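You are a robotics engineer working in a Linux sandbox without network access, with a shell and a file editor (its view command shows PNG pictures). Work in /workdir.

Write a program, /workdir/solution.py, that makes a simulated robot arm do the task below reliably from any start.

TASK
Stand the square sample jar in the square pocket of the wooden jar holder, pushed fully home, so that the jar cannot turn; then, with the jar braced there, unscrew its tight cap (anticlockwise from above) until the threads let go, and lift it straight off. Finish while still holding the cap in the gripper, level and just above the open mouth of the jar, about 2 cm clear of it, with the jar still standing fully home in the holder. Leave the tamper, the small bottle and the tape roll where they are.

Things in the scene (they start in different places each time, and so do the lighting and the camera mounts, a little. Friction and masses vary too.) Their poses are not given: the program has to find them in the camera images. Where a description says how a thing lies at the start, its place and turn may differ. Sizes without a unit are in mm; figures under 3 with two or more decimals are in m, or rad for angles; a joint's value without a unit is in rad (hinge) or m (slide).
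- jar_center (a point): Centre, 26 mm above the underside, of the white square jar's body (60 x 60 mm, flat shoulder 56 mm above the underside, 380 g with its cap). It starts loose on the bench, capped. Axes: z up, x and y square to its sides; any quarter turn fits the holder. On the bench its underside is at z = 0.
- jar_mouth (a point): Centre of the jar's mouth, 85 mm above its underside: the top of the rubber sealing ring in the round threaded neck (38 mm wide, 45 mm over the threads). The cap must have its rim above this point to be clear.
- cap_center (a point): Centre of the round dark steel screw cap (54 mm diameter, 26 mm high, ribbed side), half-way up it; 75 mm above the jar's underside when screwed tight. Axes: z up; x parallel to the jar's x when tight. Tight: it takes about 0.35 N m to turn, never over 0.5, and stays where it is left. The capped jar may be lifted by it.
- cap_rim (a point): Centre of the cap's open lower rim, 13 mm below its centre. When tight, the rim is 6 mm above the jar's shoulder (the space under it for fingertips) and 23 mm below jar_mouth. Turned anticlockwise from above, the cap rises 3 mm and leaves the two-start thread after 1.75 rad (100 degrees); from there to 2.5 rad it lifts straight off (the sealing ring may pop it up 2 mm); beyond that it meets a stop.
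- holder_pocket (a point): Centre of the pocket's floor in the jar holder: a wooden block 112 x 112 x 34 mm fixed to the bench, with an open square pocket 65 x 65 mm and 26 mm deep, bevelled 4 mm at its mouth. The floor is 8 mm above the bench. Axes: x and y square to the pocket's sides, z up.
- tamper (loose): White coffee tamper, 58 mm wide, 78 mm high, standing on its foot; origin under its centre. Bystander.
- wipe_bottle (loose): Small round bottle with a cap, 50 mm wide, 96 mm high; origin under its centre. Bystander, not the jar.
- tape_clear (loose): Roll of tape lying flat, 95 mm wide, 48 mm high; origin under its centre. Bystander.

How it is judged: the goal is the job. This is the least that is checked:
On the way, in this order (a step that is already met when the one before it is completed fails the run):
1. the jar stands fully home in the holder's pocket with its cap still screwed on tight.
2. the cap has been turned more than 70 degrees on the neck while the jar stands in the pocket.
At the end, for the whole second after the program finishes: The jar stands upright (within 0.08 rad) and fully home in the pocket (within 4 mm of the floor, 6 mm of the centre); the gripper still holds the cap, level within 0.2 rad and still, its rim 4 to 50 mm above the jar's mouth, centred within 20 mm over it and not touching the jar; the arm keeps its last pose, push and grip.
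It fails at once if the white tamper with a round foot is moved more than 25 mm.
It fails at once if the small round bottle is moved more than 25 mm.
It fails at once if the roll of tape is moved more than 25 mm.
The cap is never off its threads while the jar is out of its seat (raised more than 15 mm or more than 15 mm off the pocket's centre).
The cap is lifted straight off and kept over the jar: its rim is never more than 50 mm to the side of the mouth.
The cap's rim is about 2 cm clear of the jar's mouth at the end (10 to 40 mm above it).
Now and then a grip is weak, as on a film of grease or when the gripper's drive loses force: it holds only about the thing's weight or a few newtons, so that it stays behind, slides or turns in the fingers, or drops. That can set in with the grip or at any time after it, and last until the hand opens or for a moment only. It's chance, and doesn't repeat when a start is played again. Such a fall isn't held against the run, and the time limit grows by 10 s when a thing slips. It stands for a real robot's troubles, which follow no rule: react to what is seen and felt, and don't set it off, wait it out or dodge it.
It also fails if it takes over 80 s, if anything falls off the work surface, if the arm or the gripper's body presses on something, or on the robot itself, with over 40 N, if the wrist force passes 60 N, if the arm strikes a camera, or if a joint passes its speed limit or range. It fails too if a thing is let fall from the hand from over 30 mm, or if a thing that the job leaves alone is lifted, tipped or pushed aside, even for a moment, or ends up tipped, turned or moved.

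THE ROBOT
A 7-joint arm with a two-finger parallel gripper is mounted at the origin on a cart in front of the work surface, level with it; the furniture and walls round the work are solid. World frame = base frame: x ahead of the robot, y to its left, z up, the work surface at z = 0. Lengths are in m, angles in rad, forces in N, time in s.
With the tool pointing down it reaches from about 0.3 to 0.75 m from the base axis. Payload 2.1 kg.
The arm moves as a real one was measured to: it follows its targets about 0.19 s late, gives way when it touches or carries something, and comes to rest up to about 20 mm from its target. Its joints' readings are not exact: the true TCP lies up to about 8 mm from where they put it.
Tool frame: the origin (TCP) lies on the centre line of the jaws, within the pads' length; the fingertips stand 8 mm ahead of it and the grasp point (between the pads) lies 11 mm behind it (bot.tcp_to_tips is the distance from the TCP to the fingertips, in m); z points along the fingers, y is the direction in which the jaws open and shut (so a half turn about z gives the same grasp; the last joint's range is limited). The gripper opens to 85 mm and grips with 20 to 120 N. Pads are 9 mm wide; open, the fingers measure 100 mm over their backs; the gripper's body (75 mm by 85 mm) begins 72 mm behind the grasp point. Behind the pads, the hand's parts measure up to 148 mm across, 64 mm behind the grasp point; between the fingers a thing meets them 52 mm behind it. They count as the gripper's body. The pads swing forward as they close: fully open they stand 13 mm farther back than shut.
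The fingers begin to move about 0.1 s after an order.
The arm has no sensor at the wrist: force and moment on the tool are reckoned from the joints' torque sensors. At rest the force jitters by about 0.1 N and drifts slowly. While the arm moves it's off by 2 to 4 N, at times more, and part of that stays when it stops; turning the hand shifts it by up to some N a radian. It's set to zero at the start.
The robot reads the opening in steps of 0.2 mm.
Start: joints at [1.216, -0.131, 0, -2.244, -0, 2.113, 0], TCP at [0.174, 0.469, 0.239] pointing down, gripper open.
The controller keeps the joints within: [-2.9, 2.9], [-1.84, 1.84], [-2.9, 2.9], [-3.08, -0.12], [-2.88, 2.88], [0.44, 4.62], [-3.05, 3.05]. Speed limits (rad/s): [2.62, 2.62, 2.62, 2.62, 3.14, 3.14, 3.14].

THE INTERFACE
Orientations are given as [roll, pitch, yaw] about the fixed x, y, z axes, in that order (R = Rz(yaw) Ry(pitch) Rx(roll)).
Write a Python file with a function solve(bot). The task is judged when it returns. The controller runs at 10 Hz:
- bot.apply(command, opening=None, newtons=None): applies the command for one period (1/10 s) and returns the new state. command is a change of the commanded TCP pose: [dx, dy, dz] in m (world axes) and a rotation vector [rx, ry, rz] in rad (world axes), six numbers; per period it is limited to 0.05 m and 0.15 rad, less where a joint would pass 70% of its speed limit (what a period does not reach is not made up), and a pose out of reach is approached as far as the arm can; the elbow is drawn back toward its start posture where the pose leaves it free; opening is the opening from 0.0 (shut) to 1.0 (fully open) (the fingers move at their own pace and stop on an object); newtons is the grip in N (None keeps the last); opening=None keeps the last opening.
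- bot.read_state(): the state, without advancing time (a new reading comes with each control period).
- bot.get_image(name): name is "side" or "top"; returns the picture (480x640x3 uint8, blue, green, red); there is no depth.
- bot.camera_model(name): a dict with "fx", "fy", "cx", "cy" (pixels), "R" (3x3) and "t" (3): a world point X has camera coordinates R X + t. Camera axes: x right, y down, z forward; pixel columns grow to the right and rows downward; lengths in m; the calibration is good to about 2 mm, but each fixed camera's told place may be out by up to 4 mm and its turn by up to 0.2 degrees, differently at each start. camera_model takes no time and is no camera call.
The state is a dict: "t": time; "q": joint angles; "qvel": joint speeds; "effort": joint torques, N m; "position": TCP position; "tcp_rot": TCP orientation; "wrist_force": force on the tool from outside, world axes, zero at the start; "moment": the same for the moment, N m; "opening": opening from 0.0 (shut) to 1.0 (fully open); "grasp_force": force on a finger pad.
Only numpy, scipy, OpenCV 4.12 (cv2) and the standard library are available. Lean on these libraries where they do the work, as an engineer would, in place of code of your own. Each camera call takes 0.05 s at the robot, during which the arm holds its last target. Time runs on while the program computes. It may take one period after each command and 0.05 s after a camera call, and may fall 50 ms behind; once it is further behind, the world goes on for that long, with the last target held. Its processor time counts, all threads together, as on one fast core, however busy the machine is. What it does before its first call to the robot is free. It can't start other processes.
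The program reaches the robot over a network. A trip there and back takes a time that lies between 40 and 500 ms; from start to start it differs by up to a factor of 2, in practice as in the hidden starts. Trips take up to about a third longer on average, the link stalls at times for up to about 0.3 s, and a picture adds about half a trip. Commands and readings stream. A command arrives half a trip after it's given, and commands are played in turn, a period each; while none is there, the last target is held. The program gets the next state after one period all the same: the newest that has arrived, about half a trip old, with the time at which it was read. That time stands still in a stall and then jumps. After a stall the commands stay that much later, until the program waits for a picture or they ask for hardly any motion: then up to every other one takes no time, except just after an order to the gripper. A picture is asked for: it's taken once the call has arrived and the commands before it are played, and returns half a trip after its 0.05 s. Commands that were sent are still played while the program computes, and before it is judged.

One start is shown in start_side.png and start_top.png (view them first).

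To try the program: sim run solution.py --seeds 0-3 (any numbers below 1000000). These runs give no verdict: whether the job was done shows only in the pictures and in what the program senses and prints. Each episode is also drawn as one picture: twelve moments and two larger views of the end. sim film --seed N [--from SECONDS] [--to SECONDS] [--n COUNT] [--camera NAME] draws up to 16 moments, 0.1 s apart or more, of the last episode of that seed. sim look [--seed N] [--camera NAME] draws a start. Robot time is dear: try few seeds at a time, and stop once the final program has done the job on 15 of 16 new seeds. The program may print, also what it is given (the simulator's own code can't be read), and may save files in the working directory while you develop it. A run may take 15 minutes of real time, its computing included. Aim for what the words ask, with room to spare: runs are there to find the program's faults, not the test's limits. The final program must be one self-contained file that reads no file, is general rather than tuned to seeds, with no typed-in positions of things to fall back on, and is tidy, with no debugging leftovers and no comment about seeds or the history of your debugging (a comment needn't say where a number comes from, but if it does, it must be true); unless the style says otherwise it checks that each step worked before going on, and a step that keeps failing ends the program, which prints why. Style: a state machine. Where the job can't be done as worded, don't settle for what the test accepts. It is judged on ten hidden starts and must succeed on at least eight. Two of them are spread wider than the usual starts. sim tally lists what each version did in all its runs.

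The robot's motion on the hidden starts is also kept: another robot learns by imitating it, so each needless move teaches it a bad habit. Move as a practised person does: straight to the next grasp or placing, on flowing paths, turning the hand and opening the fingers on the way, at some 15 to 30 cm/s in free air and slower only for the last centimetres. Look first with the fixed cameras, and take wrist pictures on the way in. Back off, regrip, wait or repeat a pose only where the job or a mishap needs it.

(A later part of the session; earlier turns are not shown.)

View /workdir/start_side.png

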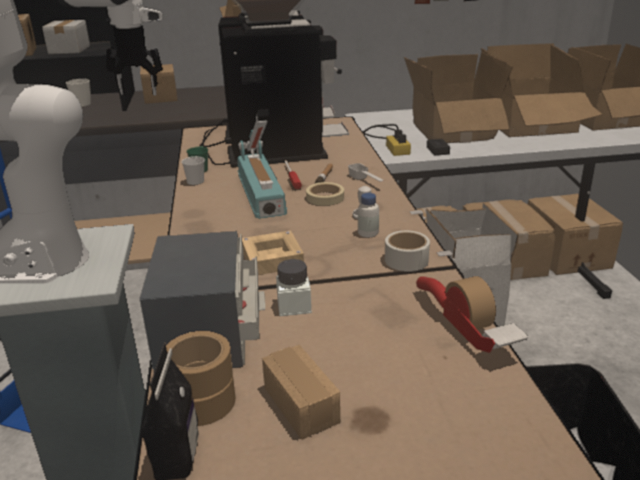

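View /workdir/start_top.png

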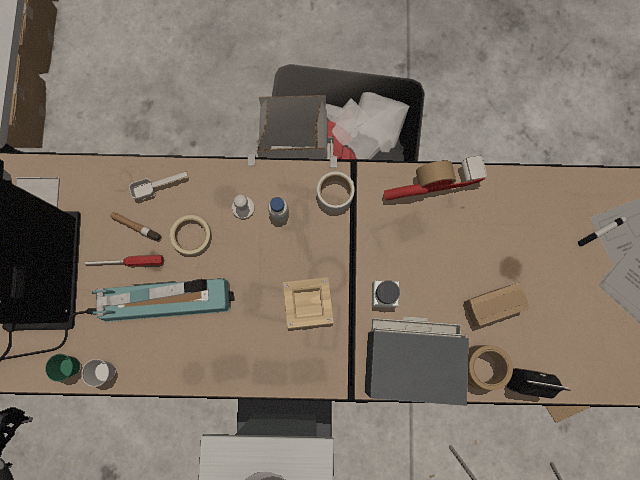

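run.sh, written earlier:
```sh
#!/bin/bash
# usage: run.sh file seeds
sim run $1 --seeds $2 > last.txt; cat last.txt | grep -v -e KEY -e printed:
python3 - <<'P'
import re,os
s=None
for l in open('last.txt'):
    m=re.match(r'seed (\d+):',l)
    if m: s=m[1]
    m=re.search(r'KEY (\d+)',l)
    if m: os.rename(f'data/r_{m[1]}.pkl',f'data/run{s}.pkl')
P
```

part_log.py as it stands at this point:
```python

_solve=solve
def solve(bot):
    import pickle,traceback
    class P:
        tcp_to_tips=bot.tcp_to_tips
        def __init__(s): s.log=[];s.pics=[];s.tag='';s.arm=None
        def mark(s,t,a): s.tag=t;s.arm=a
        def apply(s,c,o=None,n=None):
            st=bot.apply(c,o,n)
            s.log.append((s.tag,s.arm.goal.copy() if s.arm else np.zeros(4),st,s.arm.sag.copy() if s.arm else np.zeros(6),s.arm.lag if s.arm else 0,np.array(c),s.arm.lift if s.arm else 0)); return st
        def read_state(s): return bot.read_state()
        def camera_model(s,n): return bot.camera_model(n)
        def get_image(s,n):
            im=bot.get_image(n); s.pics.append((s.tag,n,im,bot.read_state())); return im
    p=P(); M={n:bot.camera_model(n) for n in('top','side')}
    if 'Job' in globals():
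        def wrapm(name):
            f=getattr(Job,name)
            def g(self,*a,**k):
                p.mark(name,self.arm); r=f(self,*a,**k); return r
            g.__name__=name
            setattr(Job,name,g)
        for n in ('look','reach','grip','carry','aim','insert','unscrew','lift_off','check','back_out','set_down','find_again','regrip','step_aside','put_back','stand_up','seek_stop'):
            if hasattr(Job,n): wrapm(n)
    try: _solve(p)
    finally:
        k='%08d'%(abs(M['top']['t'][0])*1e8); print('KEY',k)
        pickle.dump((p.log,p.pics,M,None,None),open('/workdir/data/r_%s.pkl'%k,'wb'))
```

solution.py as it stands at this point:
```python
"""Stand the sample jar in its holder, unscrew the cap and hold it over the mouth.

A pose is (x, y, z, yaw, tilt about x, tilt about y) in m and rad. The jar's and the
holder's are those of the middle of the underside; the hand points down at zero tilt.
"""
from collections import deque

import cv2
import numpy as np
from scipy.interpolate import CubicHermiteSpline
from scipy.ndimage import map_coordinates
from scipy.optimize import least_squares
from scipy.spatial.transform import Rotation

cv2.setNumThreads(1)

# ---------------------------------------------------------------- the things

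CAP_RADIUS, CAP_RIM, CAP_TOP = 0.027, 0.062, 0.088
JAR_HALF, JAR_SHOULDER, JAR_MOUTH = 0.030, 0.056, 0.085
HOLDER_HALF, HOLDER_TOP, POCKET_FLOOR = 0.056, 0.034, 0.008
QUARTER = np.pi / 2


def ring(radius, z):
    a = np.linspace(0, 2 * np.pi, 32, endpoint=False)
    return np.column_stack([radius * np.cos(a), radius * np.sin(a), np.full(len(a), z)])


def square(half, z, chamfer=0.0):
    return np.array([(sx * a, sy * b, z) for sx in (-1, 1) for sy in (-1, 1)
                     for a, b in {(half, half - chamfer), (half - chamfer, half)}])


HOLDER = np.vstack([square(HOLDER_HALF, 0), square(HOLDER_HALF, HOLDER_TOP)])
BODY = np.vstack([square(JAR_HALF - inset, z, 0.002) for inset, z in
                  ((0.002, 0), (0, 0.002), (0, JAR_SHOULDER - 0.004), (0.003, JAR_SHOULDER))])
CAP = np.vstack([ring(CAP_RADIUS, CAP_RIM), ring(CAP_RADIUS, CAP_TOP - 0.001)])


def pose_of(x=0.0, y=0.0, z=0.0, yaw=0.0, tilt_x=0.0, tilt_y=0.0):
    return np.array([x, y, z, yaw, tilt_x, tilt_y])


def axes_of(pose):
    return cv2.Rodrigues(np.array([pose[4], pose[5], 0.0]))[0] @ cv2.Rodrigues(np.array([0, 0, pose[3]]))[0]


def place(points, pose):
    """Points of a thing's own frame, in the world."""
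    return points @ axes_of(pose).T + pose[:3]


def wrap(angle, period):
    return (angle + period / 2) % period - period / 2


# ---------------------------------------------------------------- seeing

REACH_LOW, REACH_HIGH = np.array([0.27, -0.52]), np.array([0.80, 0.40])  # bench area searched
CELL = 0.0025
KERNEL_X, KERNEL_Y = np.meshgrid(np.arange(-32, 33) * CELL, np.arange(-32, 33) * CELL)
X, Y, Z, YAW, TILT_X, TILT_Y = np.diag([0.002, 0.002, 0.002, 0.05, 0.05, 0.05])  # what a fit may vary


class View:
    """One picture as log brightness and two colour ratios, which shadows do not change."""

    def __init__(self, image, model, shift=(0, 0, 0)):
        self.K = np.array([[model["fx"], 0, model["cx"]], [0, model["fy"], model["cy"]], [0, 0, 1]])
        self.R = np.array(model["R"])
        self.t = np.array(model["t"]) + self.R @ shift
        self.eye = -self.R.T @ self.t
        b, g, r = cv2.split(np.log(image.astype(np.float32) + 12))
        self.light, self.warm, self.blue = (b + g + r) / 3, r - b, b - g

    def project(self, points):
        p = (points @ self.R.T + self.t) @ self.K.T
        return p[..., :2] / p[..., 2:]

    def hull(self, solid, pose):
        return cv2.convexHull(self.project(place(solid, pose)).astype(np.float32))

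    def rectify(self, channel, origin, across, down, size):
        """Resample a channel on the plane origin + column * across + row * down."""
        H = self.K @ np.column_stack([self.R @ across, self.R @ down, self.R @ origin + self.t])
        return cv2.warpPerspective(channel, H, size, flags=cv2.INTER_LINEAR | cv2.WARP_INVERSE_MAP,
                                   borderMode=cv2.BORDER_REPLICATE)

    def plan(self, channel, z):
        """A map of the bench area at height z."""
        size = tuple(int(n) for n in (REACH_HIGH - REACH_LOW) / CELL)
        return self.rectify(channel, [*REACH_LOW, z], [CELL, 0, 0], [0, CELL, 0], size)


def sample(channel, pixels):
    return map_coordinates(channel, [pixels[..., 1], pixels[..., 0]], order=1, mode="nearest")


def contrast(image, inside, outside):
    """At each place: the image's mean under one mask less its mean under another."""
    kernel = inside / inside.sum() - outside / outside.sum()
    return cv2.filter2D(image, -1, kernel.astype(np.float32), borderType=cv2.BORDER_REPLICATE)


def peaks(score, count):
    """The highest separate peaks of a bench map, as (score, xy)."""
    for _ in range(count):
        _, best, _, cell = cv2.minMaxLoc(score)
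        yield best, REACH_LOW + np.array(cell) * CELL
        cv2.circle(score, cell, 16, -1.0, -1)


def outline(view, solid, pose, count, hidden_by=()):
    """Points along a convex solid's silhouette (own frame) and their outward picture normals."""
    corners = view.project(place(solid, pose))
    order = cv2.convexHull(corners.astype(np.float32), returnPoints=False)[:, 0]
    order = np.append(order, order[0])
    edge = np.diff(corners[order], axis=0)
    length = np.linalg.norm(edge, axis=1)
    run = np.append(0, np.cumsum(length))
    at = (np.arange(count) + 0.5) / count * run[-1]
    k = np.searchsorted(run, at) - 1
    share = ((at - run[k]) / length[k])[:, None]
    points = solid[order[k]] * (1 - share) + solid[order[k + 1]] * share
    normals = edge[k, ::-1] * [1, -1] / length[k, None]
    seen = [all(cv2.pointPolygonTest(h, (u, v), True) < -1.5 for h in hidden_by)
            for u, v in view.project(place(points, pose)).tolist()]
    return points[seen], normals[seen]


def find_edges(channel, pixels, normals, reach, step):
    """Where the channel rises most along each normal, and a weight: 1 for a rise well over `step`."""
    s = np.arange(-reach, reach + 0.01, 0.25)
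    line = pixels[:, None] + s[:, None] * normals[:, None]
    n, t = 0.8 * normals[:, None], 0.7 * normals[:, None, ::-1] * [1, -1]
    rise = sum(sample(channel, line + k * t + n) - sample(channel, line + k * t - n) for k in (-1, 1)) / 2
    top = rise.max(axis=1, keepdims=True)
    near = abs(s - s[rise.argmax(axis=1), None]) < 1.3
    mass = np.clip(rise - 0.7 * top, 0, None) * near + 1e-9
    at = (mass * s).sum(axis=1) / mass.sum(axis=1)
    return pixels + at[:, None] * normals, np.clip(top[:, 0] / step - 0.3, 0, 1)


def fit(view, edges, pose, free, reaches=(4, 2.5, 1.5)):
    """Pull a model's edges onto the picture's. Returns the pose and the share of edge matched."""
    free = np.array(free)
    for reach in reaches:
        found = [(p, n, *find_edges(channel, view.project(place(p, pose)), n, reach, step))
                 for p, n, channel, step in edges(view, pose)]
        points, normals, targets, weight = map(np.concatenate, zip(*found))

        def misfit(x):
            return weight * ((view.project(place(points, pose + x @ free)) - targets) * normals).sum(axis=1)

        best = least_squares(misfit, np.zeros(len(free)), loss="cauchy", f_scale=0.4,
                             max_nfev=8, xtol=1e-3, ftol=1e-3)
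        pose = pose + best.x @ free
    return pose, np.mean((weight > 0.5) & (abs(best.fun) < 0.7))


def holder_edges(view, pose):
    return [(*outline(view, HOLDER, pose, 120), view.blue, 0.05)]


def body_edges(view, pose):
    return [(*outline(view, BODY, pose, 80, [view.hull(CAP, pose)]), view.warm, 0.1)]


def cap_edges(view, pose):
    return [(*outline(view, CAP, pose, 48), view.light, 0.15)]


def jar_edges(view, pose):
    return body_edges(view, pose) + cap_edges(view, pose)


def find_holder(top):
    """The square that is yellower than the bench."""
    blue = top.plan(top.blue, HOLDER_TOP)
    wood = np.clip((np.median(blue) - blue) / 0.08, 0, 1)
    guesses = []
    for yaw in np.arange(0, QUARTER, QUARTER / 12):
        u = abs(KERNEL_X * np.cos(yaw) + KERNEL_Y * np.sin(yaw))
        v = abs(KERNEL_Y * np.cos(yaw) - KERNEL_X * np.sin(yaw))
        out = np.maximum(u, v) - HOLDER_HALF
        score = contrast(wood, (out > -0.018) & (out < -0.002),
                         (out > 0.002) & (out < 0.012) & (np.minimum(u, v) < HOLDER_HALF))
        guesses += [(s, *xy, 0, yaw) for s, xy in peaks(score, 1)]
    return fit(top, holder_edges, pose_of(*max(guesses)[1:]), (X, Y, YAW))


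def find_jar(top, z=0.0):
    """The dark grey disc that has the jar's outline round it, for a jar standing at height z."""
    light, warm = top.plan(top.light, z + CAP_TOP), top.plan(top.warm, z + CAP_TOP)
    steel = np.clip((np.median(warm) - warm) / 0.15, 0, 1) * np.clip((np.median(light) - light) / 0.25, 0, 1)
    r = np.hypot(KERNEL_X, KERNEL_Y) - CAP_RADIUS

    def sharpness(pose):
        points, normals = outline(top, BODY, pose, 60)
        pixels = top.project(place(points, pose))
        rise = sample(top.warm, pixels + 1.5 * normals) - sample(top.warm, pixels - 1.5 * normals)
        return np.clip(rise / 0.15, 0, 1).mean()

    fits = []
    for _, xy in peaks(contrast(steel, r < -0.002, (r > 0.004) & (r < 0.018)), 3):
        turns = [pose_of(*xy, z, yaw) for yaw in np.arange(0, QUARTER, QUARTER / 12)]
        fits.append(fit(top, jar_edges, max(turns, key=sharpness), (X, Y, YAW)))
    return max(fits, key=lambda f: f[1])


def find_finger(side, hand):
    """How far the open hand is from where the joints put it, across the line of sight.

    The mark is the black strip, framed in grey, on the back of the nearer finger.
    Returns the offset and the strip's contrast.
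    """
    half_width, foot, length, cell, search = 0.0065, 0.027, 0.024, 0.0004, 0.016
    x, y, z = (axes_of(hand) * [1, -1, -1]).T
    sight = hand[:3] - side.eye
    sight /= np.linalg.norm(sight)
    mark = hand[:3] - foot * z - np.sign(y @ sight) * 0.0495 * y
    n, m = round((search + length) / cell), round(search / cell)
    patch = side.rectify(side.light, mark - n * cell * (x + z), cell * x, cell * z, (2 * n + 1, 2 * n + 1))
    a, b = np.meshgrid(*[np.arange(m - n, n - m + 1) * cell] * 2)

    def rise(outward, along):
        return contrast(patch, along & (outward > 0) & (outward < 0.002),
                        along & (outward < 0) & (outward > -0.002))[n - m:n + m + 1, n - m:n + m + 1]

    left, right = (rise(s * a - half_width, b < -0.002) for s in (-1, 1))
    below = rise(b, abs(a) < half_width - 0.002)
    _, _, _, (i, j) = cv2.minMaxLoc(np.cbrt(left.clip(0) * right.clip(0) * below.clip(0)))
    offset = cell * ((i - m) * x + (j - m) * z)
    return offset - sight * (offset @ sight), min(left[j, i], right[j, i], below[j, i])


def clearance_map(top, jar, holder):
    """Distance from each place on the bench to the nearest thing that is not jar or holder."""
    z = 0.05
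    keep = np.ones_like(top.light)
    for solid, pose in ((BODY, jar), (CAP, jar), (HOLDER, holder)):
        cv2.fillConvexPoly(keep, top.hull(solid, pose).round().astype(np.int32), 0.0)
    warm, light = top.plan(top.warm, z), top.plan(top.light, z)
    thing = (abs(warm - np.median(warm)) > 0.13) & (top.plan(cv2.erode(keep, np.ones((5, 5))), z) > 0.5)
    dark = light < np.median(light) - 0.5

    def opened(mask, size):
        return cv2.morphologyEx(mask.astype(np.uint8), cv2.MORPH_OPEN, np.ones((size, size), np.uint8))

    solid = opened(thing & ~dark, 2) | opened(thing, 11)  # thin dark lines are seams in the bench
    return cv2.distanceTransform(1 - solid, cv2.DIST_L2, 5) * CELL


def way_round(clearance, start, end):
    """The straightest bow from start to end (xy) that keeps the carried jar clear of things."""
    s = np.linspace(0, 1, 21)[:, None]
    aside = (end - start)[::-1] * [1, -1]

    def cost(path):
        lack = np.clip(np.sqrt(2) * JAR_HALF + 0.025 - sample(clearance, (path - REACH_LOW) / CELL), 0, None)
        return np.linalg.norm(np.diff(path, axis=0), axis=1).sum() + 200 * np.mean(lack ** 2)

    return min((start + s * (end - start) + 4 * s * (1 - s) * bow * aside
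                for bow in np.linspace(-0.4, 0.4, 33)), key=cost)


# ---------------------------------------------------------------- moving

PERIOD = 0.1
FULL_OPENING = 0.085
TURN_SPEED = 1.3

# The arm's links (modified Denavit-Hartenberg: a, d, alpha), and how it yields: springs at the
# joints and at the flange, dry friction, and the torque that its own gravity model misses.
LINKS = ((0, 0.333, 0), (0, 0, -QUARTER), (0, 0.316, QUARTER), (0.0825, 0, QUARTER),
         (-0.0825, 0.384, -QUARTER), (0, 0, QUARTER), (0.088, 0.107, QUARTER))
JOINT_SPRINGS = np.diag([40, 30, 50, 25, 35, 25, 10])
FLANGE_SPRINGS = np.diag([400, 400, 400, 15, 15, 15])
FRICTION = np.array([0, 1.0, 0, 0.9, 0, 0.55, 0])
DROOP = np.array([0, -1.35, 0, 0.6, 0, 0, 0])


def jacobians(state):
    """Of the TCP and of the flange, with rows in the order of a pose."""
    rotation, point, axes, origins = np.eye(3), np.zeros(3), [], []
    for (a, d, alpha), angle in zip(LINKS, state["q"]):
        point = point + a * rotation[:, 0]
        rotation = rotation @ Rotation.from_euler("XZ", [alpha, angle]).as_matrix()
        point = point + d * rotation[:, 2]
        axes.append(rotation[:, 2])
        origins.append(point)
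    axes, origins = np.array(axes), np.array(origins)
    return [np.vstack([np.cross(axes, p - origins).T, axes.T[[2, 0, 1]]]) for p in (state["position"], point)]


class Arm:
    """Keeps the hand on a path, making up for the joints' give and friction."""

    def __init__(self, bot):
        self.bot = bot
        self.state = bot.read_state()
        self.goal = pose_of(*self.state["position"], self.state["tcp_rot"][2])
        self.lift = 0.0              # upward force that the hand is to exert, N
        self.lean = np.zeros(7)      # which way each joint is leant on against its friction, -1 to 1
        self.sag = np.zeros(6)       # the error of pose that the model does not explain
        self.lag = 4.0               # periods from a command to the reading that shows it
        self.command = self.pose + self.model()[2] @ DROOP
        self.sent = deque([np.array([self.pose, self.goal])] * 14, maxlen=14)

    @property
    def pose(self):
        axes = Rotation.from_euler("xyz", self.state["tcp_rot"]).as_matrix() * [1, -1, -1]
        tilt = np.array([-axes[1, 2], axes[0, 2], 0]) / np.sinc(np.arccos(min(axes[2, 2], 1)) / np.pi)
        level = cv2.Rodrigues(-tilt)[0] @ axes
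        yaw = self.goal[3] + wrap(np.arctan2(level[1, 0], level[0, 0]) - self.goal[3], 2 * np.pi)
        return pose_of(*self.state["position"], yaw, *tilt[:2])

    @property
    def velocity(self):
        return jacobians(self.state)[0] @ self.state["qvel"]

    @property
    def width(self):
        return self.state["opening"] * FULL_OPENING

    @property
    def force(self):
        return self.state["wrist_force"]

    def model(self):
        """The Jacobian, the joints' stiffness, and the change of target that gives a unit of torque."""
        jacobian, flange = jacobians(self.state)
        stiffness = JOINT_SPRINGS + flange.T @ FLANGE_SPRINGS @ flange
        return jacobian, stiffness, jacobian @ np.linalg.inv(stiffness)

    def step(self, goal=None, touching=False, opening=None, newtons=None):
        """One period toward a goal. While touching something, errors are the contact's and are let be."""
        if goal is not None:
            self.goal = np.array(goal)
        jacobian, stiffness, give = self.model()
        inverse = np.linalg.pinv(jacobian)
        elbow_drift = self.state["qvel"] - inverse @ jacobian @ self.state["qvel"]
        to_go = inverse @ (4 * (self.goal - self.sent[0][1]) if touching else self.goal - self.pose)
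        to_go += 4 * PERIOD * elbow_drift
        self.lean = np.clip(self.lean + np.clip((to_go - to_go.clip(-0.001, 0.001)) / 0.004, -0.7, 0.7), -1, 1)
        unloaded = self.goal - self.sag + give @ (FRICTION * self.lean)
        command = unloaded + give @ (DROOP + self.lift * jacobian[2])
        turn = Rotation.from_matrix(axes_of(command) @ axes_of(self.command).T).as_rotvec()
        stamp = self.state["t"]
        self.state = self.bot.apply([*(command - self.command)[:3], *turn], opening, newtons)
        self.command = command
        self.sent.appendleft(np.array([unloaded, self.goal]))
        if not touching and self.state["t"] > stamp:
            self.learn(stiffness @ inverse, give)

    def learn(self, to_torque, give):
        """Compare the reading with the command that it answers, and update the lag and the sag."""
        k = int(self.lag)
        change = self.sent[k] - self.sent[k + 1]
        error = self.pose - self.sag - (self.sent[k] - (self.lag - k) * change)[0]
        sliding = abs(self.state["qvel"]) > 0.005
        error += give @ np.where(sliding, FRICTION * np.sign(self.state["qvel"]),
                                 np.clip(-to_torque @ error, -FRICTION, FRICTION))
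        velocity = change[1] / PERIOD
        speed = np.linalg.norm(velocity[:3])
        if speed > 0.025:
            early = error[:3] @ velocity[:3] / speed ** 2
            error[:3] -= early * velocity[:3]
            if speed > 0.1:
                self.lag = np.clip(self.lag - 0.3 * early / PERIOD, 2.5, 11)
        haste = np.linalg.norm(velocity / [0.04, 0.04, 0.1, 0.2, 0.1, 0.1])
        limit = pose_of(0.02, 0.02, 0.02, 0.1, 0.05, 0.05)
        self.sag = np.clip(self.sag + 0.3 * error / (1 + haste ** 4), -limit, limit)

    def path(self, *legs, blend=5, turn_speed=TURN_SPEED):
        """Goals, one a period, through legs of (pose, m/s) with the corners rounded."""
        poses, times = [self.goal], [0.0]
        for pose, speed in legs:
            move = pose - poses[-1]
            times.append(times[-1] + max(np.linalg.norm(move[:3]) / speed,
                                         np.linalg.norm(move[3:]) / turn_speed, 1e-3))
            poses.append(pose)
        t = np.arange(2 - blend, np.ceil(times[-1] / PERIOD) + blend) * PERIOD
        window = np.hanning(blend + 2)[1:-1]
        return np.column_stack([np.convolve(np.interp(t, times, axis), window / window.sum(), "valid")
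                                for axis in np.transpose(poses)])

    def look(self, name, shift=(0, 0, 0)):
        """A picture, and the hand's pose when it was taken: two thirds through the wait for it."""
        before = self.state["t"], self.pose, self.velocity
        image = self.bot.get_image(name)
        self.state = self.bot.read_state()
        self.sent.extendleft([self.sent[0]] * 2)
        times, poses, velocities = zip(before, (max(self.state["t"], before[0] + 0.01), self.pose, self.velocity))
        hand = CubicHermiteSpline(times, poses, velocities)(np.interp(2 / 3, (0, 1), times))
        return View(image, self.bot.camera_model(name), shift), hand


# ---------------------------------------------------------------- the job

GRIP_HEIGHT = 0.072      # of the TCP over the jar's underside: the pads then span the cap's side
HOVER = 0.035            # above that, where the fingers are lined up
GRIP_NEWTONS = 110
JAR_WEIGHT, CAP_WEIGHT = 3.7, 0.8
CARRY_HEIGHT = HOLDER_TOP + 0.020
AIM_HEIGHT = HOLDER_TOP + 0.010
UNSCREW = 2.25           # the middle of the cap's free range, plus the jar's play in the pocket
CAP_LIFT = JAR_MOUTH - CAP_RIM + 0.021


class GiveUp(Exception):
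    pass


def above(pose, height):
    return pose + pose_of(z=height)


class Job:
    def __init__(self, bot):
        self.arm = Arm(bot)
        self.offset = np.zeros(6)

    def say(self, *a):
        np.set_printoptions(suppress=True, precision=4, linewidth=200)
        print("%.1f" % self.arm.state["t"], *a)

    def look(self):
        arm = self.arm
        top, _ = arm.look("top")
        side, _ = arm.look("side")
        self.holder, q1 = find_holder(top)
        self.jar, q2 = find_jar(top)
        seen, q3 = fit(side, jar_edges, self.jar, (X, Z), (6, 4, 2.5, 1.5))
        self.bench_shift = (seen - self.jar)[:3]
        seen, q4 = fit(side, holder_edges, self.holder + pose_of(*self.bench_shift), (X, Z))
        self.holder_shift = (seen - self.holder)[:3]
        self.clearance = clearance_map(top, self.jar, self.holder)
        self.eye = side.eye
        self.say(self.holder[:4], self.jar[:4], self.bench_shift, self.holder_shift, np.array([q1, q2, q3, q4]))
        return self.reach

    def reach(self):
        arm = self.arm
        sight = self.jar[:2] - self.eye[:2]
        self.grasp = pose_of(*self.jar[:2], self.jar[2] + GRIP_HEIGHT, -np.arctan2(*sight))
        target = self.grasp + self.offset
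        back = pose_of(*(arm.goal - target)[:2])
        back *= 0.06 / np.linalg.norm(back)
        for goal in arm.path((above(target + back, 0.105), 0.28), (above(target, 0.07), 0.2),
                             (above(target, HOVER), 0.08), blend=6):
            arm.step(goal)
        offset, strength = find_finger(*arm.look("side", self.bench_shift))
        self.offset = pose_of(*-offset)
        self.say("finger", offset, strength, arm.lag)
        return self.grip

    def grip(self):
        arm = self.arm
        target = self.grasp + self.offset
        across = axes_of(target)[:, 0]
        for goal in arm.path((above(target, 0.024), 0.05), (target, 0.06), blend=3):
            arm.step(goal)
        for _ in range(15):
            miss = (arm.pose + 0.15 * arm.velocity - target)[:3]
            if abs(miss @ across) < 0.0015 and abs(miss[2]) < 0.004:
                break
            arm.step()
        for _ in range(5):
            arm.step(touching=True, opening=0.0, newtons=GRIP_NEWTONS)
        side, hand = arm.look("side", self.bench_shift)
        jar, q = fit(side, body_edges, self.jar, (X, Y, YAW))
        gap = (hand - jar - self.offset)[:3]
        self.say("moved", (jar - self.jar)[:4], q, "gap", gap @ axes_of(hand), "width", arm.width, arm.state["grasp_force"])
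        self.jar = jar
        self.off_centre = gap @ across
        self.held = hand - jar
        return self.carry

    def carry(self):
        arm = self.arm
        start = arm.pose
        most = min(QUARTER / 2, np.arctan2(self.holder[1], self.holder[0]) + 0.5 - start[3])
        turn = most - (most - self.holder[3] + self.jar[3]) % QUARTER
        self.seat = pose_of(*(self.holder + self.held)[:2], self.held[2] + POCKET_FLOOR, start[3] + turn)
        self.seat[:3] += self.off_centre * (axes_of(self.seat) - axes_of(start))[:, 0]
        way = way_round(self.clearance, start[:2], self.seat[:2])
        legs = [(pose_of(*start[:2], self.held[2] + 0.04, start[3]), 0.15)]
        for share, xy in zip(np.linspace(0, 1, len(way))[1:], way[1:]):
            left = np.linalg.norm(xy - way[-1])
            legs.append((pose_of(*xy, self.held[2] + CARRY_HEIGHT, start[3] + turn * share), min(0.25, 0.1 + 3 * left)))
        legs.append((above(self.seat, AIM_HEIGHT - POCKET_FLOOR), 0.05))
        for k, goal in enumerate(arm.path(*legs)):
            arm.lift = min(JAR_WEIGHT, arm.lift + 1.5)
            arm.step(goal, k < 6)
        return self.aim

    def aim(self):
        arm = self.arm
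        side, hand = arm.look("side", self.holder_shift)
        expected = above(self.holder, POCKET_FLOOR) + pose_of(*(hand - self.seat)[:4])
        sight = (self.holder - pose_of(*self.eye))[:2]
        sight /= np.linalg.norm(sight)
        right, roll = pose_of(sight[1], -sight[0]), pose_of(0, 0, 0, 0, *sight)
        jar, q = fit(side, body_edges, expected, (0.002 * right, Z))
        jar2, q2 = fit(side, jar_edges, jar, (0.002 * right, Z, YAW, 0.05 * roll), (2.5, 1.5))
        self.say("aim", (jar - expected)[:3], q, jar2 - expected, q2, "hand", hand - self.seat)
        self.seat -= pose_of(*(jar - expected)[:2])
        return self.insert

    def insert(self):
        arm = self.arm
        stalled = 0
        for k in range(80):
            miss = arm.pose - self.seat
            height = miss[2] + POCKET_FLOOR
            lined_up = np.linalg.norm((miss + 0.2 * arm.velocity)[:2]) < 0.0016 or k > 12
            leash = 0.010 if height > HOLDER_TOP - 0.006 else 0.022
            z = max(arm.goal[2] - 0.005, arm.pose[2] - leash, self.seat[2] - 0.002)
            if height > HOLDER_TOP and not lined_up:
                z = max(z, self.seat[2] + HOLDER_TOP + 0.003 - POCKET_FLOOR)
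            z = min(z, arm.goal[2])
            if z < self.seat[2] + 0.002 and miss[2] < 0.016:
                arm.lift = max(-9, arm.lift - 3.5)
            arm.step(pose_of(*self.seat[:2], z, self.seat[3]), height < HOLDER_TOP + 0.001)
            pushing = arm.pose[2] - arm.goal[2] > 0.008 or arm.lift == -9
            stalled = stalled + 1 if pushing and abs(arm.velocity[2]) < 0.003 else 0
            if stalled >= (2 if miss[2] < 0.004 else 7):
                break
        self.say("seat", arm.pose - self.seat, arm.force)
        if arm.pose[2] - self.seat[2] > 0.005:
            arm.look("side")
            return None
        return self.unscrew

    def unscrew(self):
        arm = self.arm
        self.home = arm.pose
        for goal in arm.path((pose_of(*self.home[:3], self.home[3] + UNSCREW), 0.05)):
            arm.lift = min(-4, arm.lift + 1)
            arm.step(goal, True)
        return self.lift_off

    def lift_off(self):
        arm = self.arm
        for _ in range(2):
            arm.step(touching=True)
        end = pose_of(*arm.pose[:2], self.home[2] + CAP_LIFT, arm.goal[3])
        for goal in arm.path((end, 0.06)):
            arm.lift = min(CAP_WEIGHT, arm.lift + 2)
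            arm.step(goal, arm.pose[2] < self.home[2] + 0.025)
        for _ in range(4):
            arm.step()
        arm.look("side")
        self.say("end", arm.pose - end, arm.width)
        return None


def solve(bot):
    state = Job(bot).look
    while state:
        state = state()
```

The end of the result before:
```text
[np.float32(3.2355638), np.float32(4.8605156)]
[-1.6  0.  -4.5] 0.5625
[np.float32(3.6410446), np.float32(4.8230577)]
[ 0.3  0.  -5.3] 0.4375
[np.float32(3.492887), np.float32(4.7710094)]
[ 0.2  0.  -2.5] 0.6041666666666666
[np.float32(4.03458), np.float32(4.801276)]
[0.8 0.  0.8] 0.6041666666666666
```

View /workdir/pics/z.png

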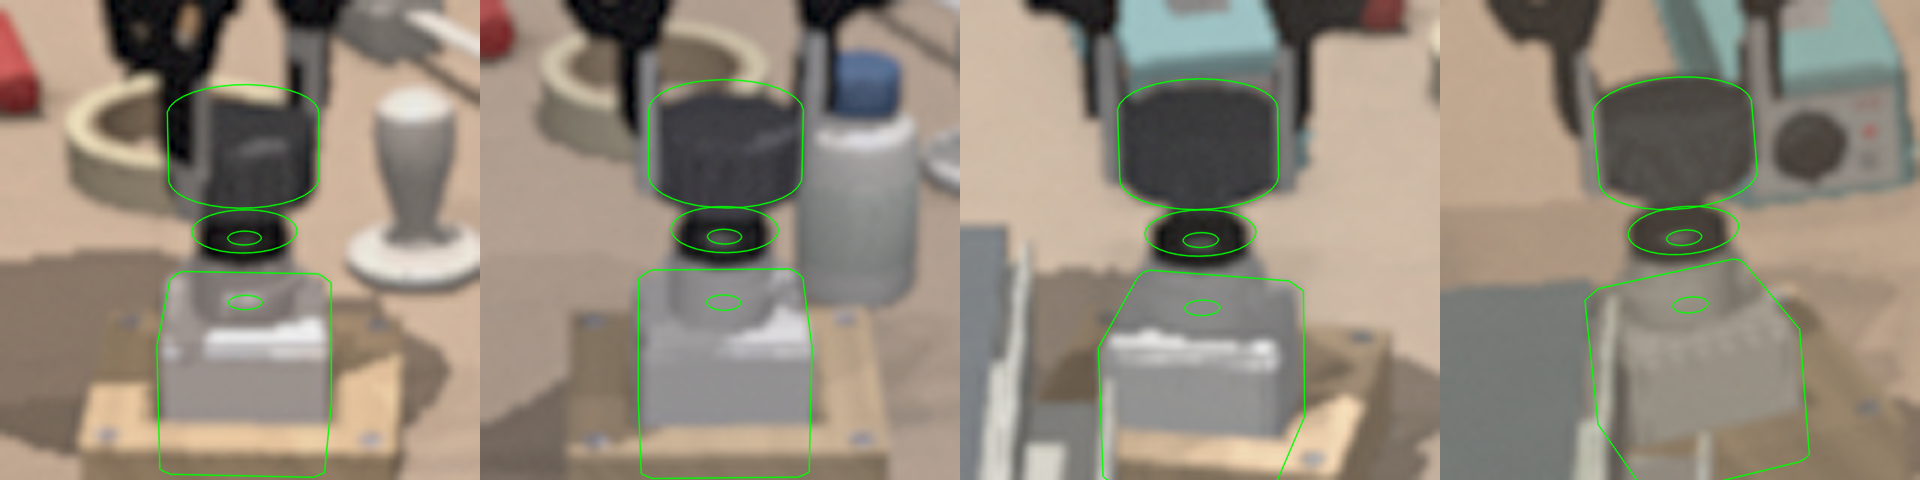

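```bash
cd /workdir; python3 - <<'E'
s=open('part_vision.py').read()
def rep(a,b):
    global s
    assert s.count(a)==1,a
    s=s.replace(a,b)
rep('''def find_finger(''','''def find_askew_jar(top, side, clearance, near):
    """The rough pose of a jar that leans or lies, by fitting it into the new grey patch of both views."""
    def outside(view, dark):
        mask = view.warm < np.median(view.plan(view.warm, 0)) - 0.13
        if dark:
            mask &= view.light < np.median(view.plan(view.light, 0)) - 0.25
        return cv2.distanceTransform(1 - opened(mask, 7 if view is top else 3), cv2.DIST_L2, 5)

    grey, dark, side_grey, side_dark = (outside(view, d) for view in (top, side) for d in (False, True))
    patches = opened((top.plan(grey, 0.05) < 0.5) & (clearance > CELL), 9)
    _, _, stats, centres = cv2.connectedComponentsWithStats(patches)
    places = [REACH_LOW + c * CELL for c, area in zip(centres, stats[:, cv2.CC_STAT_AREA] * CELL ** 2)
              if 0.002 < area < 0.009]
    if not places:
        return None
    xy = min(places, key=lambda p: np.linalg.norm(p - near))

    def about_middle(x):
        return x - pose_of(*axes_of(x)[:, 2] * CAP_TOP / 2)

    def misfit(x):
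        body, cap = (place(solid, about_middle(x)) for solid in (BODY, CAP[::3]))
        return np.concatenate([sample(grey, top.project(body)), sample(dark, top.project(cap)),
                               sample(side_grey, side.project(body)) * np.where(body[:, 2] > HOLDER_TOP, 1, 0.4),
                               sample(side_grey, side.project(cap)), 0.5 * sample(side_dark, side.project(cap)),
                               1000 * body[:, 2].clip(max=0)])

    starts = [pose_of(*xy, z, yaw, lean * np.cos(way), lean * np.sin(way))
              for z, lean in ((0.03, QUARTER), (0.05, 1.0), (0.065, 0.45), (0.075, 0.15))
              for way in np.arange(12) * np.pi / 6 for yaw in (way, way + QUARTER / 2)]
    starts.sort(key=lambda x: np.log1p(misfit(x) ** 2).sum())
    best = min((least_squares(misfit, x, loss="cauchy", x_scale=X + Y + Z + YAW + TILT_X + TILT_Y, max_nfev=15)
                for x in starts[:10]), key=lambda r: r.cost)
    return about_middle(best.x)


def find_finger(''')
rep('''
    def opened(mask, size):
        return cv2.morphologyEx(mask.astype(np.uint8), cv2.MORPH_OPEN, np.ones((size, size), np.uint8))

''','')
rep('''def peaks(''','''def opened(mask, size):
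    """The mask without its parts that are thinner than `size`."""
    return cv2.morphologyEx(mask.astype(np.uint8), cv2.MORPH_OPEN, np.ones((size, size), np.uint8))


def peaks(''')
rep('''def find_jar(top, z=0.0):
    """The dark grey disc that has the jar's outline round it, for a jar standing at height z."""
    light, warm = top.plan(top.light, z + CAP_TOP), top.plan(top.warm, z + CAP_TOP)''','''def find_jar(top):
    """The dark grey disc that has the outline of a jar standing on the bench round it."""
    light, warm = top.plan(top.light, CAP_TOP), top.plan(top.warm, CAP_TOP)''')
rep("pose_of(*xy, z, yaw) for yaw in np.arange(0, QUARTER, QUARTER / 12)]\n        fits","pose_of(*xy, 0, yaw) for yaw in np.arange(0, QUARTER, QUARTER / 12)]\n        fits")
rep('''    return max(fits, key=lambda f: f[1])
''','''    return best_of(fits)
''')
rep('''def holder_edges(''','''def best_of(fits):
    return max(fits, key=lambda f: f[1])


def holder_edges(''')
rep("from collections import deque","from collections import Counter, deque")
open('part_vision.py','w').write(s)
E
cat > part_job.py <<'E'


# ---------------------------------------------------------------- the job

GRIP_HEIGHT = 0.073      # of the TCP over the jar's underside: the pads then span the cap's side
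HOVER = 0.035            # above that, where the fingers are lined up
FIRM, CLUTCH, PINCH = 110, 60, 20   # grips, N: to work; to slip at the cap's stop; to let the jar swing
AJAR = 0.85              # opening that just frees the cap
JAR_WEIGHT, CAP_WEIGHT = 3.7, 0.8
CARRY_HEIGHT = HOLDER_TOP + 0.020   # of the jar's underside
AIM_HEIGHT = HOLDER_TOP + 0.010
BESIDE_HOLDER = 0.13     # from the holder's centre, beyond which the jar can stand on the bench
UNSCREW = 2.33           # the middle of the cap's free range, plus the jar's play in the pocket
CAP_LIFT = JAR_MOUTH - CAP_RIM + 0.022
MAX_VISITS, TIME_LIMIT = 6, 76


class GiveUp(Exception):
    pass


def above(pose, height):
    return pose + pose_of(z=height)


def apart(a, b):
    return np.linalg.norm(a[:2] - b[:2])


class Job:
    """The state machine: each state is a method that returns the next one, or None at the end.

    look > reach > grip > carry > aim > insert > unscrew > lift_off > check, and after a mishap:
    set_down, find_again, step_aside, stand_up, back_out, put_back, regrip, turn_to_stop.

    The things' poses are as the top camera tells them; the hand's are as the joints do.
    """

    def __init__(self, bot):
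        self.arm = Arm(bot)
        self.start = self.arm.goal
        self.offset = np.zeros(6)    # the hand's pose by the joints less its pose by the camera
        self.cap = "tight"           # or "part-way" (by an unknown angle), or "loose"
        self.misses = 0              # landings on the pocket's edge with this grasp

    def say(self, text):
        print(f"{self.arm.state['t']:5.1f} s  {text}")

    def grip_is_weak(self, newtons=FIRM):
        return self.arm.state["grasp_force"] < newtons / 2

    def sight(self, pose):
        """The side camera's line of sight to a place, and the way to its right; both level."""
        x, y = (pose[:2] - self.eye[:2]) / apart(pose, self.eye)
        return pose_of(x, y), pose_of(y, -x)

    def side_view(self, pose):
        """A side picture, brought into line with the top camera near a place, and the hand's pose."""
        return self.arm.look("side", min(self.shifts, key=lambda s: apart(s[0], pose))[1])

    def rise(self, z):
        """The first leg of a path that has to start upward to a height."""
        goal = self.arm.goal
        return above(goal, max(z - goal[2], 0)), 0.15

    def let_go(self, opening):
        self.arm.goal, self.arm.lift = self.arm.pose * [1, 1, 1, 1, 0, 0], 0.0
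        self.arm.hold(3, opening=opening)

    # ---- the job as it should go

    def look(self):
        top, _ = self.arm.look("top")
        side, _ = self.arm.look("side")
        self.holder, holder_match = find_holder(top)
        self.jar, jar_match = find_jar(top)
        if min(holder_match, jar_match) < 0.5:
            self.say(f"no clear view of the {'holder' if holder_match < 0.5 else 'jar'}")
            return self.look
        self.eye = side.eye
        self.home = above(self.holder, POCKET_FLOOR)
        self.clearance = clearance_map(top, self.jar, self.holder)
        seen, _ = fit(side, jar_edges, self.jar, (X, Z), (6, 4, 2.5))
        shift = fit(side, body_edges, seen, (X, Z), (2.5, 1.5))[0] - self.jar
        self.shifts = [(self.jar, shift[:3])]
        seen, match = fit(side, holder_edges, self.holder + shift, (X, Z))
        if match > 0.3:
            self.shifts.append((self.holder, (seen - self.holder)[:3]))
        return self.reach

    def reach(self):
        """Come in over the cap with the jaws along the line of sight, where they can be centred by eye."""
        arm = self.arm
        _, right = self.sight(self.jar)
        self.grasp = pose_of(*self.jar[:2], self.jar[2] + GRIP_HEIGHT, np.arctan2(right[1], right[0]))
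        target = self.grasp + self.offset
        legs = [self.rise(target[2] + HOVER + 0.005)]
        if apart(arm.goal, target) > 0.12:
            back = pose_of(*(arm.goal - target)[:2]) * 0.06 / apart(arm.goal, target)
            legs += [(above(target + back, 0.105), 0.28), (above(target, 0.07), 0.2)]
        else:
            legs += [(above(target, HOVER + 0.010), 0.15)]
        for goal in arm.path(*legs, (above(target, HOVER), 0.08), blend=6):
            arm.step(goal, opening=1.0)
        side, hand = self.side_view(self.jar)
        error, strength = find_finger(side, hand - self.offset)
        if strength > 0.15:
            self.offset -= pose_of(*error)
        else:
            self.say("the finger does not show; going by the joints")
        self.untouched, _ = fit(side, body_edges, self.jar, (X, Y, YAW))
        DBG("finger", error, strength, self.untouched - self.jar)
        return self.grip

    def grip(self):
        arm = self.arm
        target = self.grasp + self.offset
        ahead, right = self.sight(self.jar)
        for goal in arm.path((target + pose_of(z=min(0.024, arm.goal[2] - target[2])), 0.05), (target, 0.06), blend=3):
            arm.step(goal)
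        arm.settle(right[:3])
        arm.hold(5, opening=0.0, newtons=FIRM)
        side, hand = self.side_view(self.jar)
        if self.grip_is_weak() and arm.width > EMPTY:
            self.say("weak grip; gripping again")
            arm.hold(3, opening=AJAR)
            return self.grip
        self.misses = 0
        if self.jar[2] > 0:
            self.seat = hand * [1, 1, 1, 1, 0, 0]
            return self.insert if arm.width > EMPTY else self.find_again
        # Closing slides the jar to the middle of the jaws, which shows where that really is.
        moved, match = fit(side, body_edges, self.untouched, (X, Y, YAW))
        if match > 0.4:
            self.jar = self.jar + moved - self.untouched
        gap = hand - self.offset - self.jar
        self.offset += (gap @ ahead) * ahead
        self.off_centre, self.bench_z = gap @ right, hand[2]
        DBG("grip", moved - self.untouched, match, "along", gap @ ahead, "across", gap @ right, "z", gap[2], "w", arm.width, "off", self.offset)
        if arm.width < EMPTY + 0.003 or abs(self.off_centre) > 0.0045:
            self.say("the cap is not in the middle of the pads")
            return self.find_again
        return self.carry

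    def carry(self):
        arm = self.arm
        start = arm.pose * [1, 1, 1, 1, 0, 0]
        most = min(QUARTER / 2, self.last_yaw() - start[3])
        turn = most - (most - self.holder[3] + self.jar[3]) % QUARTER
        self.seat = pose_of(*(self.home + self.offset)[:2], self.bench_z + POCKET_FLOOR, start[3] + turn)
        self.seat[:3] += self.off_centre * axes_of(self.seat)[:, 0]
        way = way_round(self.clearance, start[:2], self.seat[:2])
        legs = [(above(start, 0.04), 0.15)]
        for share, xy in zip(np.linspace(0, 1, len(way))[1:], way[1:]):
            legs.append((pose_of(*xy, self.bench_z + CARRY_HEIGHT, start[3] + share * turn),
                         min(0.25, 0.1 + 3 * apart(xy, self.seat))))
        legs.append((above(self.seat, AIM_HEIGHT - POCKET_FLOOR), 0.05))
        self.spot, rest_force = start, arm.force
        for k, goal in enumerate(arm.path(*legs)):
            arm.lift = min(JAR_WEIGHT, arm.lift + 1.5)
            arm.step(goal, touching=k < 6)
            over_bench = apart(goal, self.seat) > BESIDE_HOLDER
            if over_bench:
                self.spot = pose_of(*goal[:2], self.bench_z, goal[3])
            if arm.width < EMPTY:
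                self.say("the jar has slipped out")
                return self.find_again
            if apart(arm.force, rest_force) > 14 or (over_bench and self.grip_is_weak()):
                self.say("the grip has weakened" if self.grip_is_weak() else "the jar has met something")
                return self.set_down
        return self.aim

    def last_yaw(self):
        """The greatest yaw over the pocket that leaves the wrist room for the unscrewing."""
        return np.arctan2(self.holder[1], self.holder[0]) + 2.8 - UNSCREW

    def aim(self):
        """Compare the hanging jar with the pocket: the bevel is too rough to guide it in."""
        side, hand = self.side_view(self.holder)
        if self.arm.width < EMPTY:
            self.say("the jar has slipped out")
            return self.find_again
        expected = self.home + (hand - self.seat) * [1, 1, 1, 1, 0, 0]
        _, right = self.sight(self.holder)
        swing = pose_of(0, 0, 0, 0, *axes_of(hand)[:2, 1])
        jar, match = best_of(fit(side, jar_edges, above(expected, -slid), (0.002 * right, Z, YAW, 0.05 * swing))
                             for slid in (0, 0.012))
        error = jar - expected
        DBG("aim", error, match, "hand", hand - self.seat)
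        if match > 0.35:
            if abs(error @ swing) > 0.07 or abs(error[3]) > 0.12:
                self.say("the jar hangs askew")
                return self.set_down
            self.seat -= pose_of(*error[:2])
            self.slid = max(0.0, -error[2] - 0.004)
        return self.insert

    def insert(self):
        arm = self.arm
        depth = HOLDER_TOP - POCKET_FLOOR
        short = arm.press_down(self.seat, 9, ledge=self.seat[2] + depth - 0.005)
        DBG("seat", arm.pose - self.seat, arm.force)
        if arm.width < EMPTY:
            self.say("the jar has slipped out")
            return self.find_again
        if short > depth - 0.009:
            return self.back_out
        self.seat[:2] = arm.pose[:2]
        if abs(short) > 0.005 or self.grip_is_weak():
            self.say("the cap has slid in the fingers")
            return self.regrip
        self.seat[2] = arm.pose[2]
        return self.unscrew if self.cap == "tight" else self.regrip

    def unscrew(self):
        """Turn, pressing a little: the thread lifts the hand, whereas slipping fingers sink."""
        arm = self.arm
        start = arm.pose * [1, 1, 1, 1, 0, 0]
        goals = deque(arm.path((start + pose_of(yaw=UNSCREW), 0.05), blend=4))
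        highest = start[2]
        for _ in range(len(goals) + 10):
            arm.lift = min(-4, arm.lift + 1)
            arm.step(goals.popleft() if goals else None, touching=True)
            highest = max(highest, arm.pose[2])
            if self.grip_is_weak() or arm.pose[2] < highest - 0.0025:
                self.say("the fingers slip on the cap")
                if arm.goal[3] - start[3] > 0.2:
                    self.cap = "part-way"
                return self.regrip
            if not goals and arm.pose[3] - start[3] > UNSCREW - 0.35:
                DBG("rise", arm.pose[2] - start[2], highest - start[2])
                self.cap = "loose"
                return self.lift_off
        self.say("the cap will not turn further")
        self.cap = "part-way"
        return self.regrip

    def lift_off(self):
        arm = self.arm
        end = pose_of(*arm.pose[:2], self.seat[2] + CAP_LIFT, arm.goal[3])
        arm.goal[2] = arm.pose[2]
        for goal in arm.path((end, 0.07), blend=4):
            arm.lift = min(CAP_WEIGHT, arm.lift + 2.5)
            arm.step(goal, touching=arm.pose[2] < self.seat[2] + JAR_MOUTH - CAP_RIM)
            if arm.width < EMPTY or self.grip_is_weak():
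                self.say("the grip on the cap has failed")
                return self.put_back
        arm.settle(np.zeros(3))
        return self.check

    def check(self):
        arm = self.arm
        side, hand = self.side_view(self.holder)
        if arm.width < EMPTY or self.grip_is_weak():
            self.say("the grip on the cap has failed")
            return self.put_back
        raised = above(self.home, hand[2] - self.seat[2])
        is_open = mouth_is_open(side, self.home)
        if not is_open and fit(side, body_edges, raised, (X, Z, YAW))[1] > 0.45:
            self.say("the jar has come up with the cap")
            self.cap = "part-way"
            self.seat[3] = hand[3] - 0.06
            return self.aim
        cap, match = best_of(fit(side, cap_edges, above(raised, -slid), (X, Z)) for slid in (0, 0.010, 0.020))
        gap = cap[2] + CAP_RIM - self.home[2] - JAR_MOUTH
        DBG("end", (hand - self.seat)[:3], gap, match, is_open)
        if match > 0.35 and gap < 0.012:
            self.say("the cap has slid down in the fingers")
            return self.put_back
        self.say("the cap is off, over the open mouth" if is_open else "the cap is lifted, but the mouth does not show")
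        return None

    # ---- mishaps with the jar

    def set_down(self):
        """Stand the jar on the last free spot of bench that it passed, to take it afresh."""
        arm = self.arm
        if apart(arm.goal, self.spot) > 0.005:
            over = above(self.spot, CARRY_HEIGHT + 0.010)
            for goal in arm.path(self.rise(over[2]), (over, 0.2)):
                arm.step(goal)
            arm.settle(np.zeros(3))
        arm.press_down(self.spot, 2)
        return self.find_again

    def find_again(self):
        """Open the hand and look from the side where the jar is likely to stand."""
        arm = self.arm
        if arm.width < EMPTY:
            for goal in arm.path(self.rise(self.offset[2] + 0.15)):
                arm.lift = 0.0
                arm.step(goal, opening=1.0)
        else:
            self.let_go(1.0)
        arm.hold(2)
        under = pose_of(*(arm.pose - self.offset)[:2], 0, self.jar[3] + arm.pose[3] - self.grasp[3])
        side, _ = self.side_view(under)
        if self.stands_in_pocket(side):
            return self.reach
        guesses = [self.jar + share * (under - self.jar) for share in np.linspace(0, 1, 2 + int(apart(under, self.jar) / 0.02))]
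        jar, match = best_of(fit(side, jar_edges, guess * [1, 1, 0, 1, 0, 0], (X, Y, YAW), (7, 4, 2, 1.5)) for guess in guesses)
        DBG("again", jar, match)
        if match > 0.6 and apart(jar, self.holder) > HOLDER_HALF + JAR_HALF:
            self.jar = fit(side, body_edges, jar, (X, Y, YAW), (2, 1.5))[0]
            return self.reach
        self.jar = under
        return self.step_aside

    def stands_in_pocket(self, side):
        jar, match = fit(side, cap_edges, self.home, (X, Z))
        DBG("pocket?", jar - self.home, match)
        if match > 0.6 and np.linalg.norm(jar - self.home) < 0.006:
            self.jar = pose_of(jar[0], *self.home[1:])
            return True
        return False

    def step_aside(self):
        """Clear the top camera's view and search with both cameras."""
        arm = self.arm
        aside = pose_of(*(self.start + self.holder)[:2] / 2, self.start[2], arm.goal[3])
        for goal in arm.path(self.rise(0.17), (aside, 0.28)):
            arm.step(goal)
        arm.hold(1)
        top, _ = arm.look("top")
        side, _ = self.side_view(self.jar)
        if self.stands_in_pocket(side):
            return self.reach
        jar, match = find_jar(top)
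        DBG("aside", jar, match, fit(side, jar_edges, jar, (X, Z))[1])
        if match > 0.6 and apart(jar, self.holder) > HOLDER_HALF + JAR_HALF:
            self.jar = jar
            return self.reach
        jar = find_askew_jar(top, side, self.clearance, self.jar[:2])
        DBG("askew", jar)
        if jar is None:
            raise GiveUp("the jar is nowhere to be seen")
        self.jar = jar
        return self.stand_up

    def stand_up(self):
        """Pinch a leaning or lying jar lightly by its cap, so that it swings upright when lifted."""
        arm = self.arm
        self.say("the jar leans or lies; standing it up")
        axis = axes_of(self.jar)[:, 2]
        middle = (CAP_RIM + CAP_TOP) / 2
        yaw = wrap(np.arctan2(axis[1], axis[0]), np.pi)
        target = pose_of(*self.jar[:3] + middle * axis, yaw) + above(self.offset, GRIP_HEIGHT - middle)
        for goal in arm.path((pose_of(*target[:2], 0.18, yaw), 0.28), (above(target, 0.045), 0.15), (target, 0.06)):
            arm.step(goal, opening=AJAR)
            if arm.force[2] > 12:
                self.say("the fingers have met something")
                return self.step_aside
        arm.settle(axes_of(target)[:, 0])
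        arm.hold(7, opening=0.0, newtons=PINCH)
        if arm.width < EMPTY:
            return self.find_again
        over_base = pose_of(*(self.jar + self.offset)[:2], self.bench_z + CARRY_HEIGHT + 0.010, yaw)
        arm.lift = JAR_WEIGHT
        for goal in arm.path((over_base, 0.1)):
            arm.step(goal)
        beside = apart(over_base, self.home + self.offset) > BESIDE_HOLDER
        self.spot = pose_of(*(over_base if beside else self.spot)[:2], self.bench_z, yaw)
        self.jar, self.grasp = pose_of(*(self.spot - self.offset)[:2], 0, yaw), self.spot
        return self.set_down

    def back_out(self):
        """After landing on the pocket's edge: aim again, trying each way along the line of sight."""
        arm = self.arm
        self.say("the jar has landed on the pocket's edge")
        self.misses += 1
        if self.misses > 2:
            return self.set_down
        ahead, _ = self.sight(self.holder)
        if self.misses == 1:
            self.nudge = 0.003 * np.sign((arm.pose - self.seat) @ ahead) * ahead
        else:
            self.nudge *= -2
        self.seat += self.nudge
        arm.goal, arm.lift = arm.pose, JAR_WEIGHT
        for goal in arm.path((above(self.seat, AIM_HEIGHT - POCKET_FLOOR), 0.05), blend=3):
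            arm.step(goal, touching=True)
        arm.settle(ahead[:3])
        return self.aim

    # ---- mishaps with the cap

    def put_back(self):
        """Lower the cap, if it is still held, onto the neck, to take it afresh."""
        arm = self.arm
        if arm.width > EMPTY:
            arm.press_down(pose_of(*self.seat[:2], self.seat[2] + 0.005, arm.goal[3]), 2)
        return self.regrip

    def regrip(self):
        """Take the cap afresh with the jar in the pocket, winding the wrist back if it has yet to turn."""
        arm = self.arm
        self.let_go(1.0 if arm.width < EMPTY else AJAR)
        target = self.seat.copy()
        if self.cap == "loose":
            target[2] += 0.003
            target[3] = arm.goal[3]
        else:
            target[3] = min(arm.goal[3], self.last_yaw() - (0 if self.cap == "tight" else 0.6))
        for goal in arm.path((target, 0.08), blend=3):
            arm.step(goal)
        arm.settle(axes_of(target)[:, 0])
        arm.hold(5 + int(arm.lag), opening=0.0, newtons=FIRM)
        if arm.width < EMPTY:
            raise GiveUp("the cap is not on the jar")
        if self.grip_is_weak():
            self.say("weak grip; gripping again")
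            return self.regrip
        self.seat[3] = target[3]
        return {"tight": self.insert, "part-way": self.turn_to_stop, "loose": self.lift_off}[self.cap]

    def turn_to_stop(self):
        """With the cap's angle unknown, turn until its stop is felt, then back into the free range."""
        arm = self.arm
        arm.lift = -2.0
        for goal in arm.path((arm.goal + pose_of(yaw=2.9), 0.05), turn_speed=0.7):
            arm.step(goal, touching=True, newtons=CLUTCH)
            if self.grip_is_weak(CLUTCH):
                self.say("the fingers slip on the cap")
                return self.regrip
            if arm.state["effort"][6] < -1.6:
                break
        arm.goal[3] = min(arm.goal[3], arm.pose[3] + 0.1)
        arm.hold(int(arm.lag))
        for goal in arm.path((pose_of(*arm.goal[:3], arm.pose[3] - 0.45), 0.05), blend=3):
            arm.step(goal, touching=True, newtons=FIRM)
        self.cap = "loose"
        return self.lift_off


def solve(bot):
    job = Job(bot)
    state, visits = job.look, Counter()
    try:
        while state:
            visits[state.__name__] += 1
            if visits[state.__name__] > MAX_VISITS:
                raise GiveUp(f"the step '{state.__name__}' keeps failing")
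            if job.arm.state["t"] > TIME_LIMIT:
                raise GiveUp(f"out of time before the step '{state.__name__}'")
            state = state()
    except GiveUp as reason:
        job.say(f"giving up: {reason}")
E
python3 - <<'E'
s=open('part_log.py').read()
s=s.replace("'seek_stop'","'turn_to_stop'")
s=s.replace("_solve=solve","""_solve=solve
INJECT=globals().get('INJECT')
def DBG(*a):
    print('      ',*[np.array2string(x*(np.array([1e3,1e3,1e3,57.3,57.3,57.3])[:len(x)]),precision=1,suppress_small=True) if isinstance(x,np.ndarray) else ('%.4f'%x if isinstance(x,float) else x) for x in a])""")
s=s.replace("            st=bot.apply(c,o,n)\n","            if INJECT: o,n=INJECT(s,o,n)\n            st=bot.apply(c,o,n)\n            if hasattr(s,'fake'): st=s.fake(dict(st))\n")
open('part_log.py','w').write(s)
E
cat > mk.sh <<'E'
cat part_vision.py part_arm.py part_job.py > full.py; grep -v '^ *DBG(' full.py > solution.py; cat full.py $1 part_log.py > dbg.py
E
sh mk.sh; ./run.sh dbg.py 0-3
```

```text
seed 0: ran (15.51 s, 0.12 s of it while the program computed)
  peaks (forces smoothed over 0.04 s; joint_speed as a share of its limit): {'wrist_N': 12.1, 'joint_speed': 0.42}
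           finger [1.7 0.4 1.6] 0.6535944 [-0.5  0.1  0.  -0.6  0.   0. ]
           grip [ 1.1  4.2  0.  -0.3  0.   0. ] 0.8983 along -0.0048 across 0.0007 z 0.0741 w 0.0499 off [-2.8 -5.2 -1.6  0.   0.   0. ]
           aim [-0.1  0.  -0.1 -0.   0.   0.1] 0.5926 hand [-2.2  1.2 41.6  0.2 -0.3  0. ]
           seat [-1.8  0.9 -4.  -0.   0.1  0.3] [ -476.6 -4800.  12399.1]
           rise 0.0017 0.0017
           end [ 2.5 -1.8 46.4] 0.0219 0.4583 True
     14.1 s  the cap is off, over the open mouth
seed 1: ran (16.37 s, 0.12 s of it while the program computed)
  peaks (forces smoothed over 0.04 s; joint_speed as a share of its limit): {'wrist_N': 14.93, 'joint_speed': 0.41}
           finger [-4.9  2.7  3.7] 0.5840592 [-0.6 -0.5  0.   3.1  0.   0. ]
           grip [2.  5.2 0.  1.7 0.  0. ] 0.8833 along -0.0081 across 0.0006 z 0.0744 w 0.0496 off [  3.7 -10.7  -3.7   0.    0.    0. ]
           aim [-0.9  0.1 -3.2  1.5 -0.   0.7] 0.5926 hand [-1.5  2.1 39.3  0.1 -0.3  0.2]
           seat [-1.4  0.5 -2.   0.   0.   0.1] [-4478.4  1575.3 10323.4]
           rise 0.0032 0.0033
           end [ 1.6 -1.8 47.5] 0.0232 0.6667 True
     15.0 s  the cap is off, over the open mouth
seed 2: ran (16.69 s, 0.11 s of it while the program computed)
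  peaks (forces smoothed over 0.04 s; joint_speed as a share of its limit): {'wrist_N': 15.73, 'joint_speed': 0.4}
           finger [3.7 0.9 1.7] 0.6788257 [-0.  -0.2  0.   0.2  0.   0. ]
           grip [ 0.8  5.   0.  -0.6  0.   0. ] 0.7500 along -0.0059 across 0.0003 z 0.0740 w 0.0498 off [-4.  -6.8 -1.7  0.   0.   0. ]
           aim [-1.5  0.2  0.7  2.  -1.2 -0.9] 0.7130 hand [-1.   1.9 39.4  0.2 -0.4  0.1]
           seat [-0.7  2.5 -2.4  0.   0.2  0.1] [-2136.3 -1433.8 10460.1]
           rise 0.0023 0.0024
           end [ 2.3 -8.  45.6] 0.0211 0.6667 True
     15.3 s  the cap is off, over the open mouth
seed 3: ran (16.97 s, 0.12 s of it while the program computed)
  peaks (forces smoothed over 0.04 s; joint_speed as a share of its limit): {'wrist_N': 11.96, 'joint_speed': 0.41}
           finger [ 1.5 -1.  -1.2] 0.71748054 [-0.5 -2.1  0.   0.4  0.   0. ]
           grip [0.4 3.  0.  0.2 0.  0. ] 0.9667 along -0.0031 across 0.0003 z 0.0717 w 0.0491 off [-2.  -2.1  1.2  0.   0.   0. ]
           aim [-2.8  0.2 -2.3 -1.7 -0.  -0.1] 0.7500 hand [-2.1  3.  39.5  0.1 -0.1  0.1]
           seat [-1.6  0.2 -2.   0.   0.   0.2] [-3231.9 -1274.5  7780. ]
           rise 0.0029 0.0030
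           end [ 1.6 -3.8 46.7] 0.0215 0.5417 True
     15.6 s  the cap is off, over the open mouth
seed 0 drawn, picture: /workdir/pics/film_36_0.png
seed 1 drawn, picture: /workdir/pics/film_36_1.png
seed 2 drawn, picture: /workdir/pics/film_36_2.png
seed 3 drawn, picture: /workdir/pics/film_36_3.png
4 run
```

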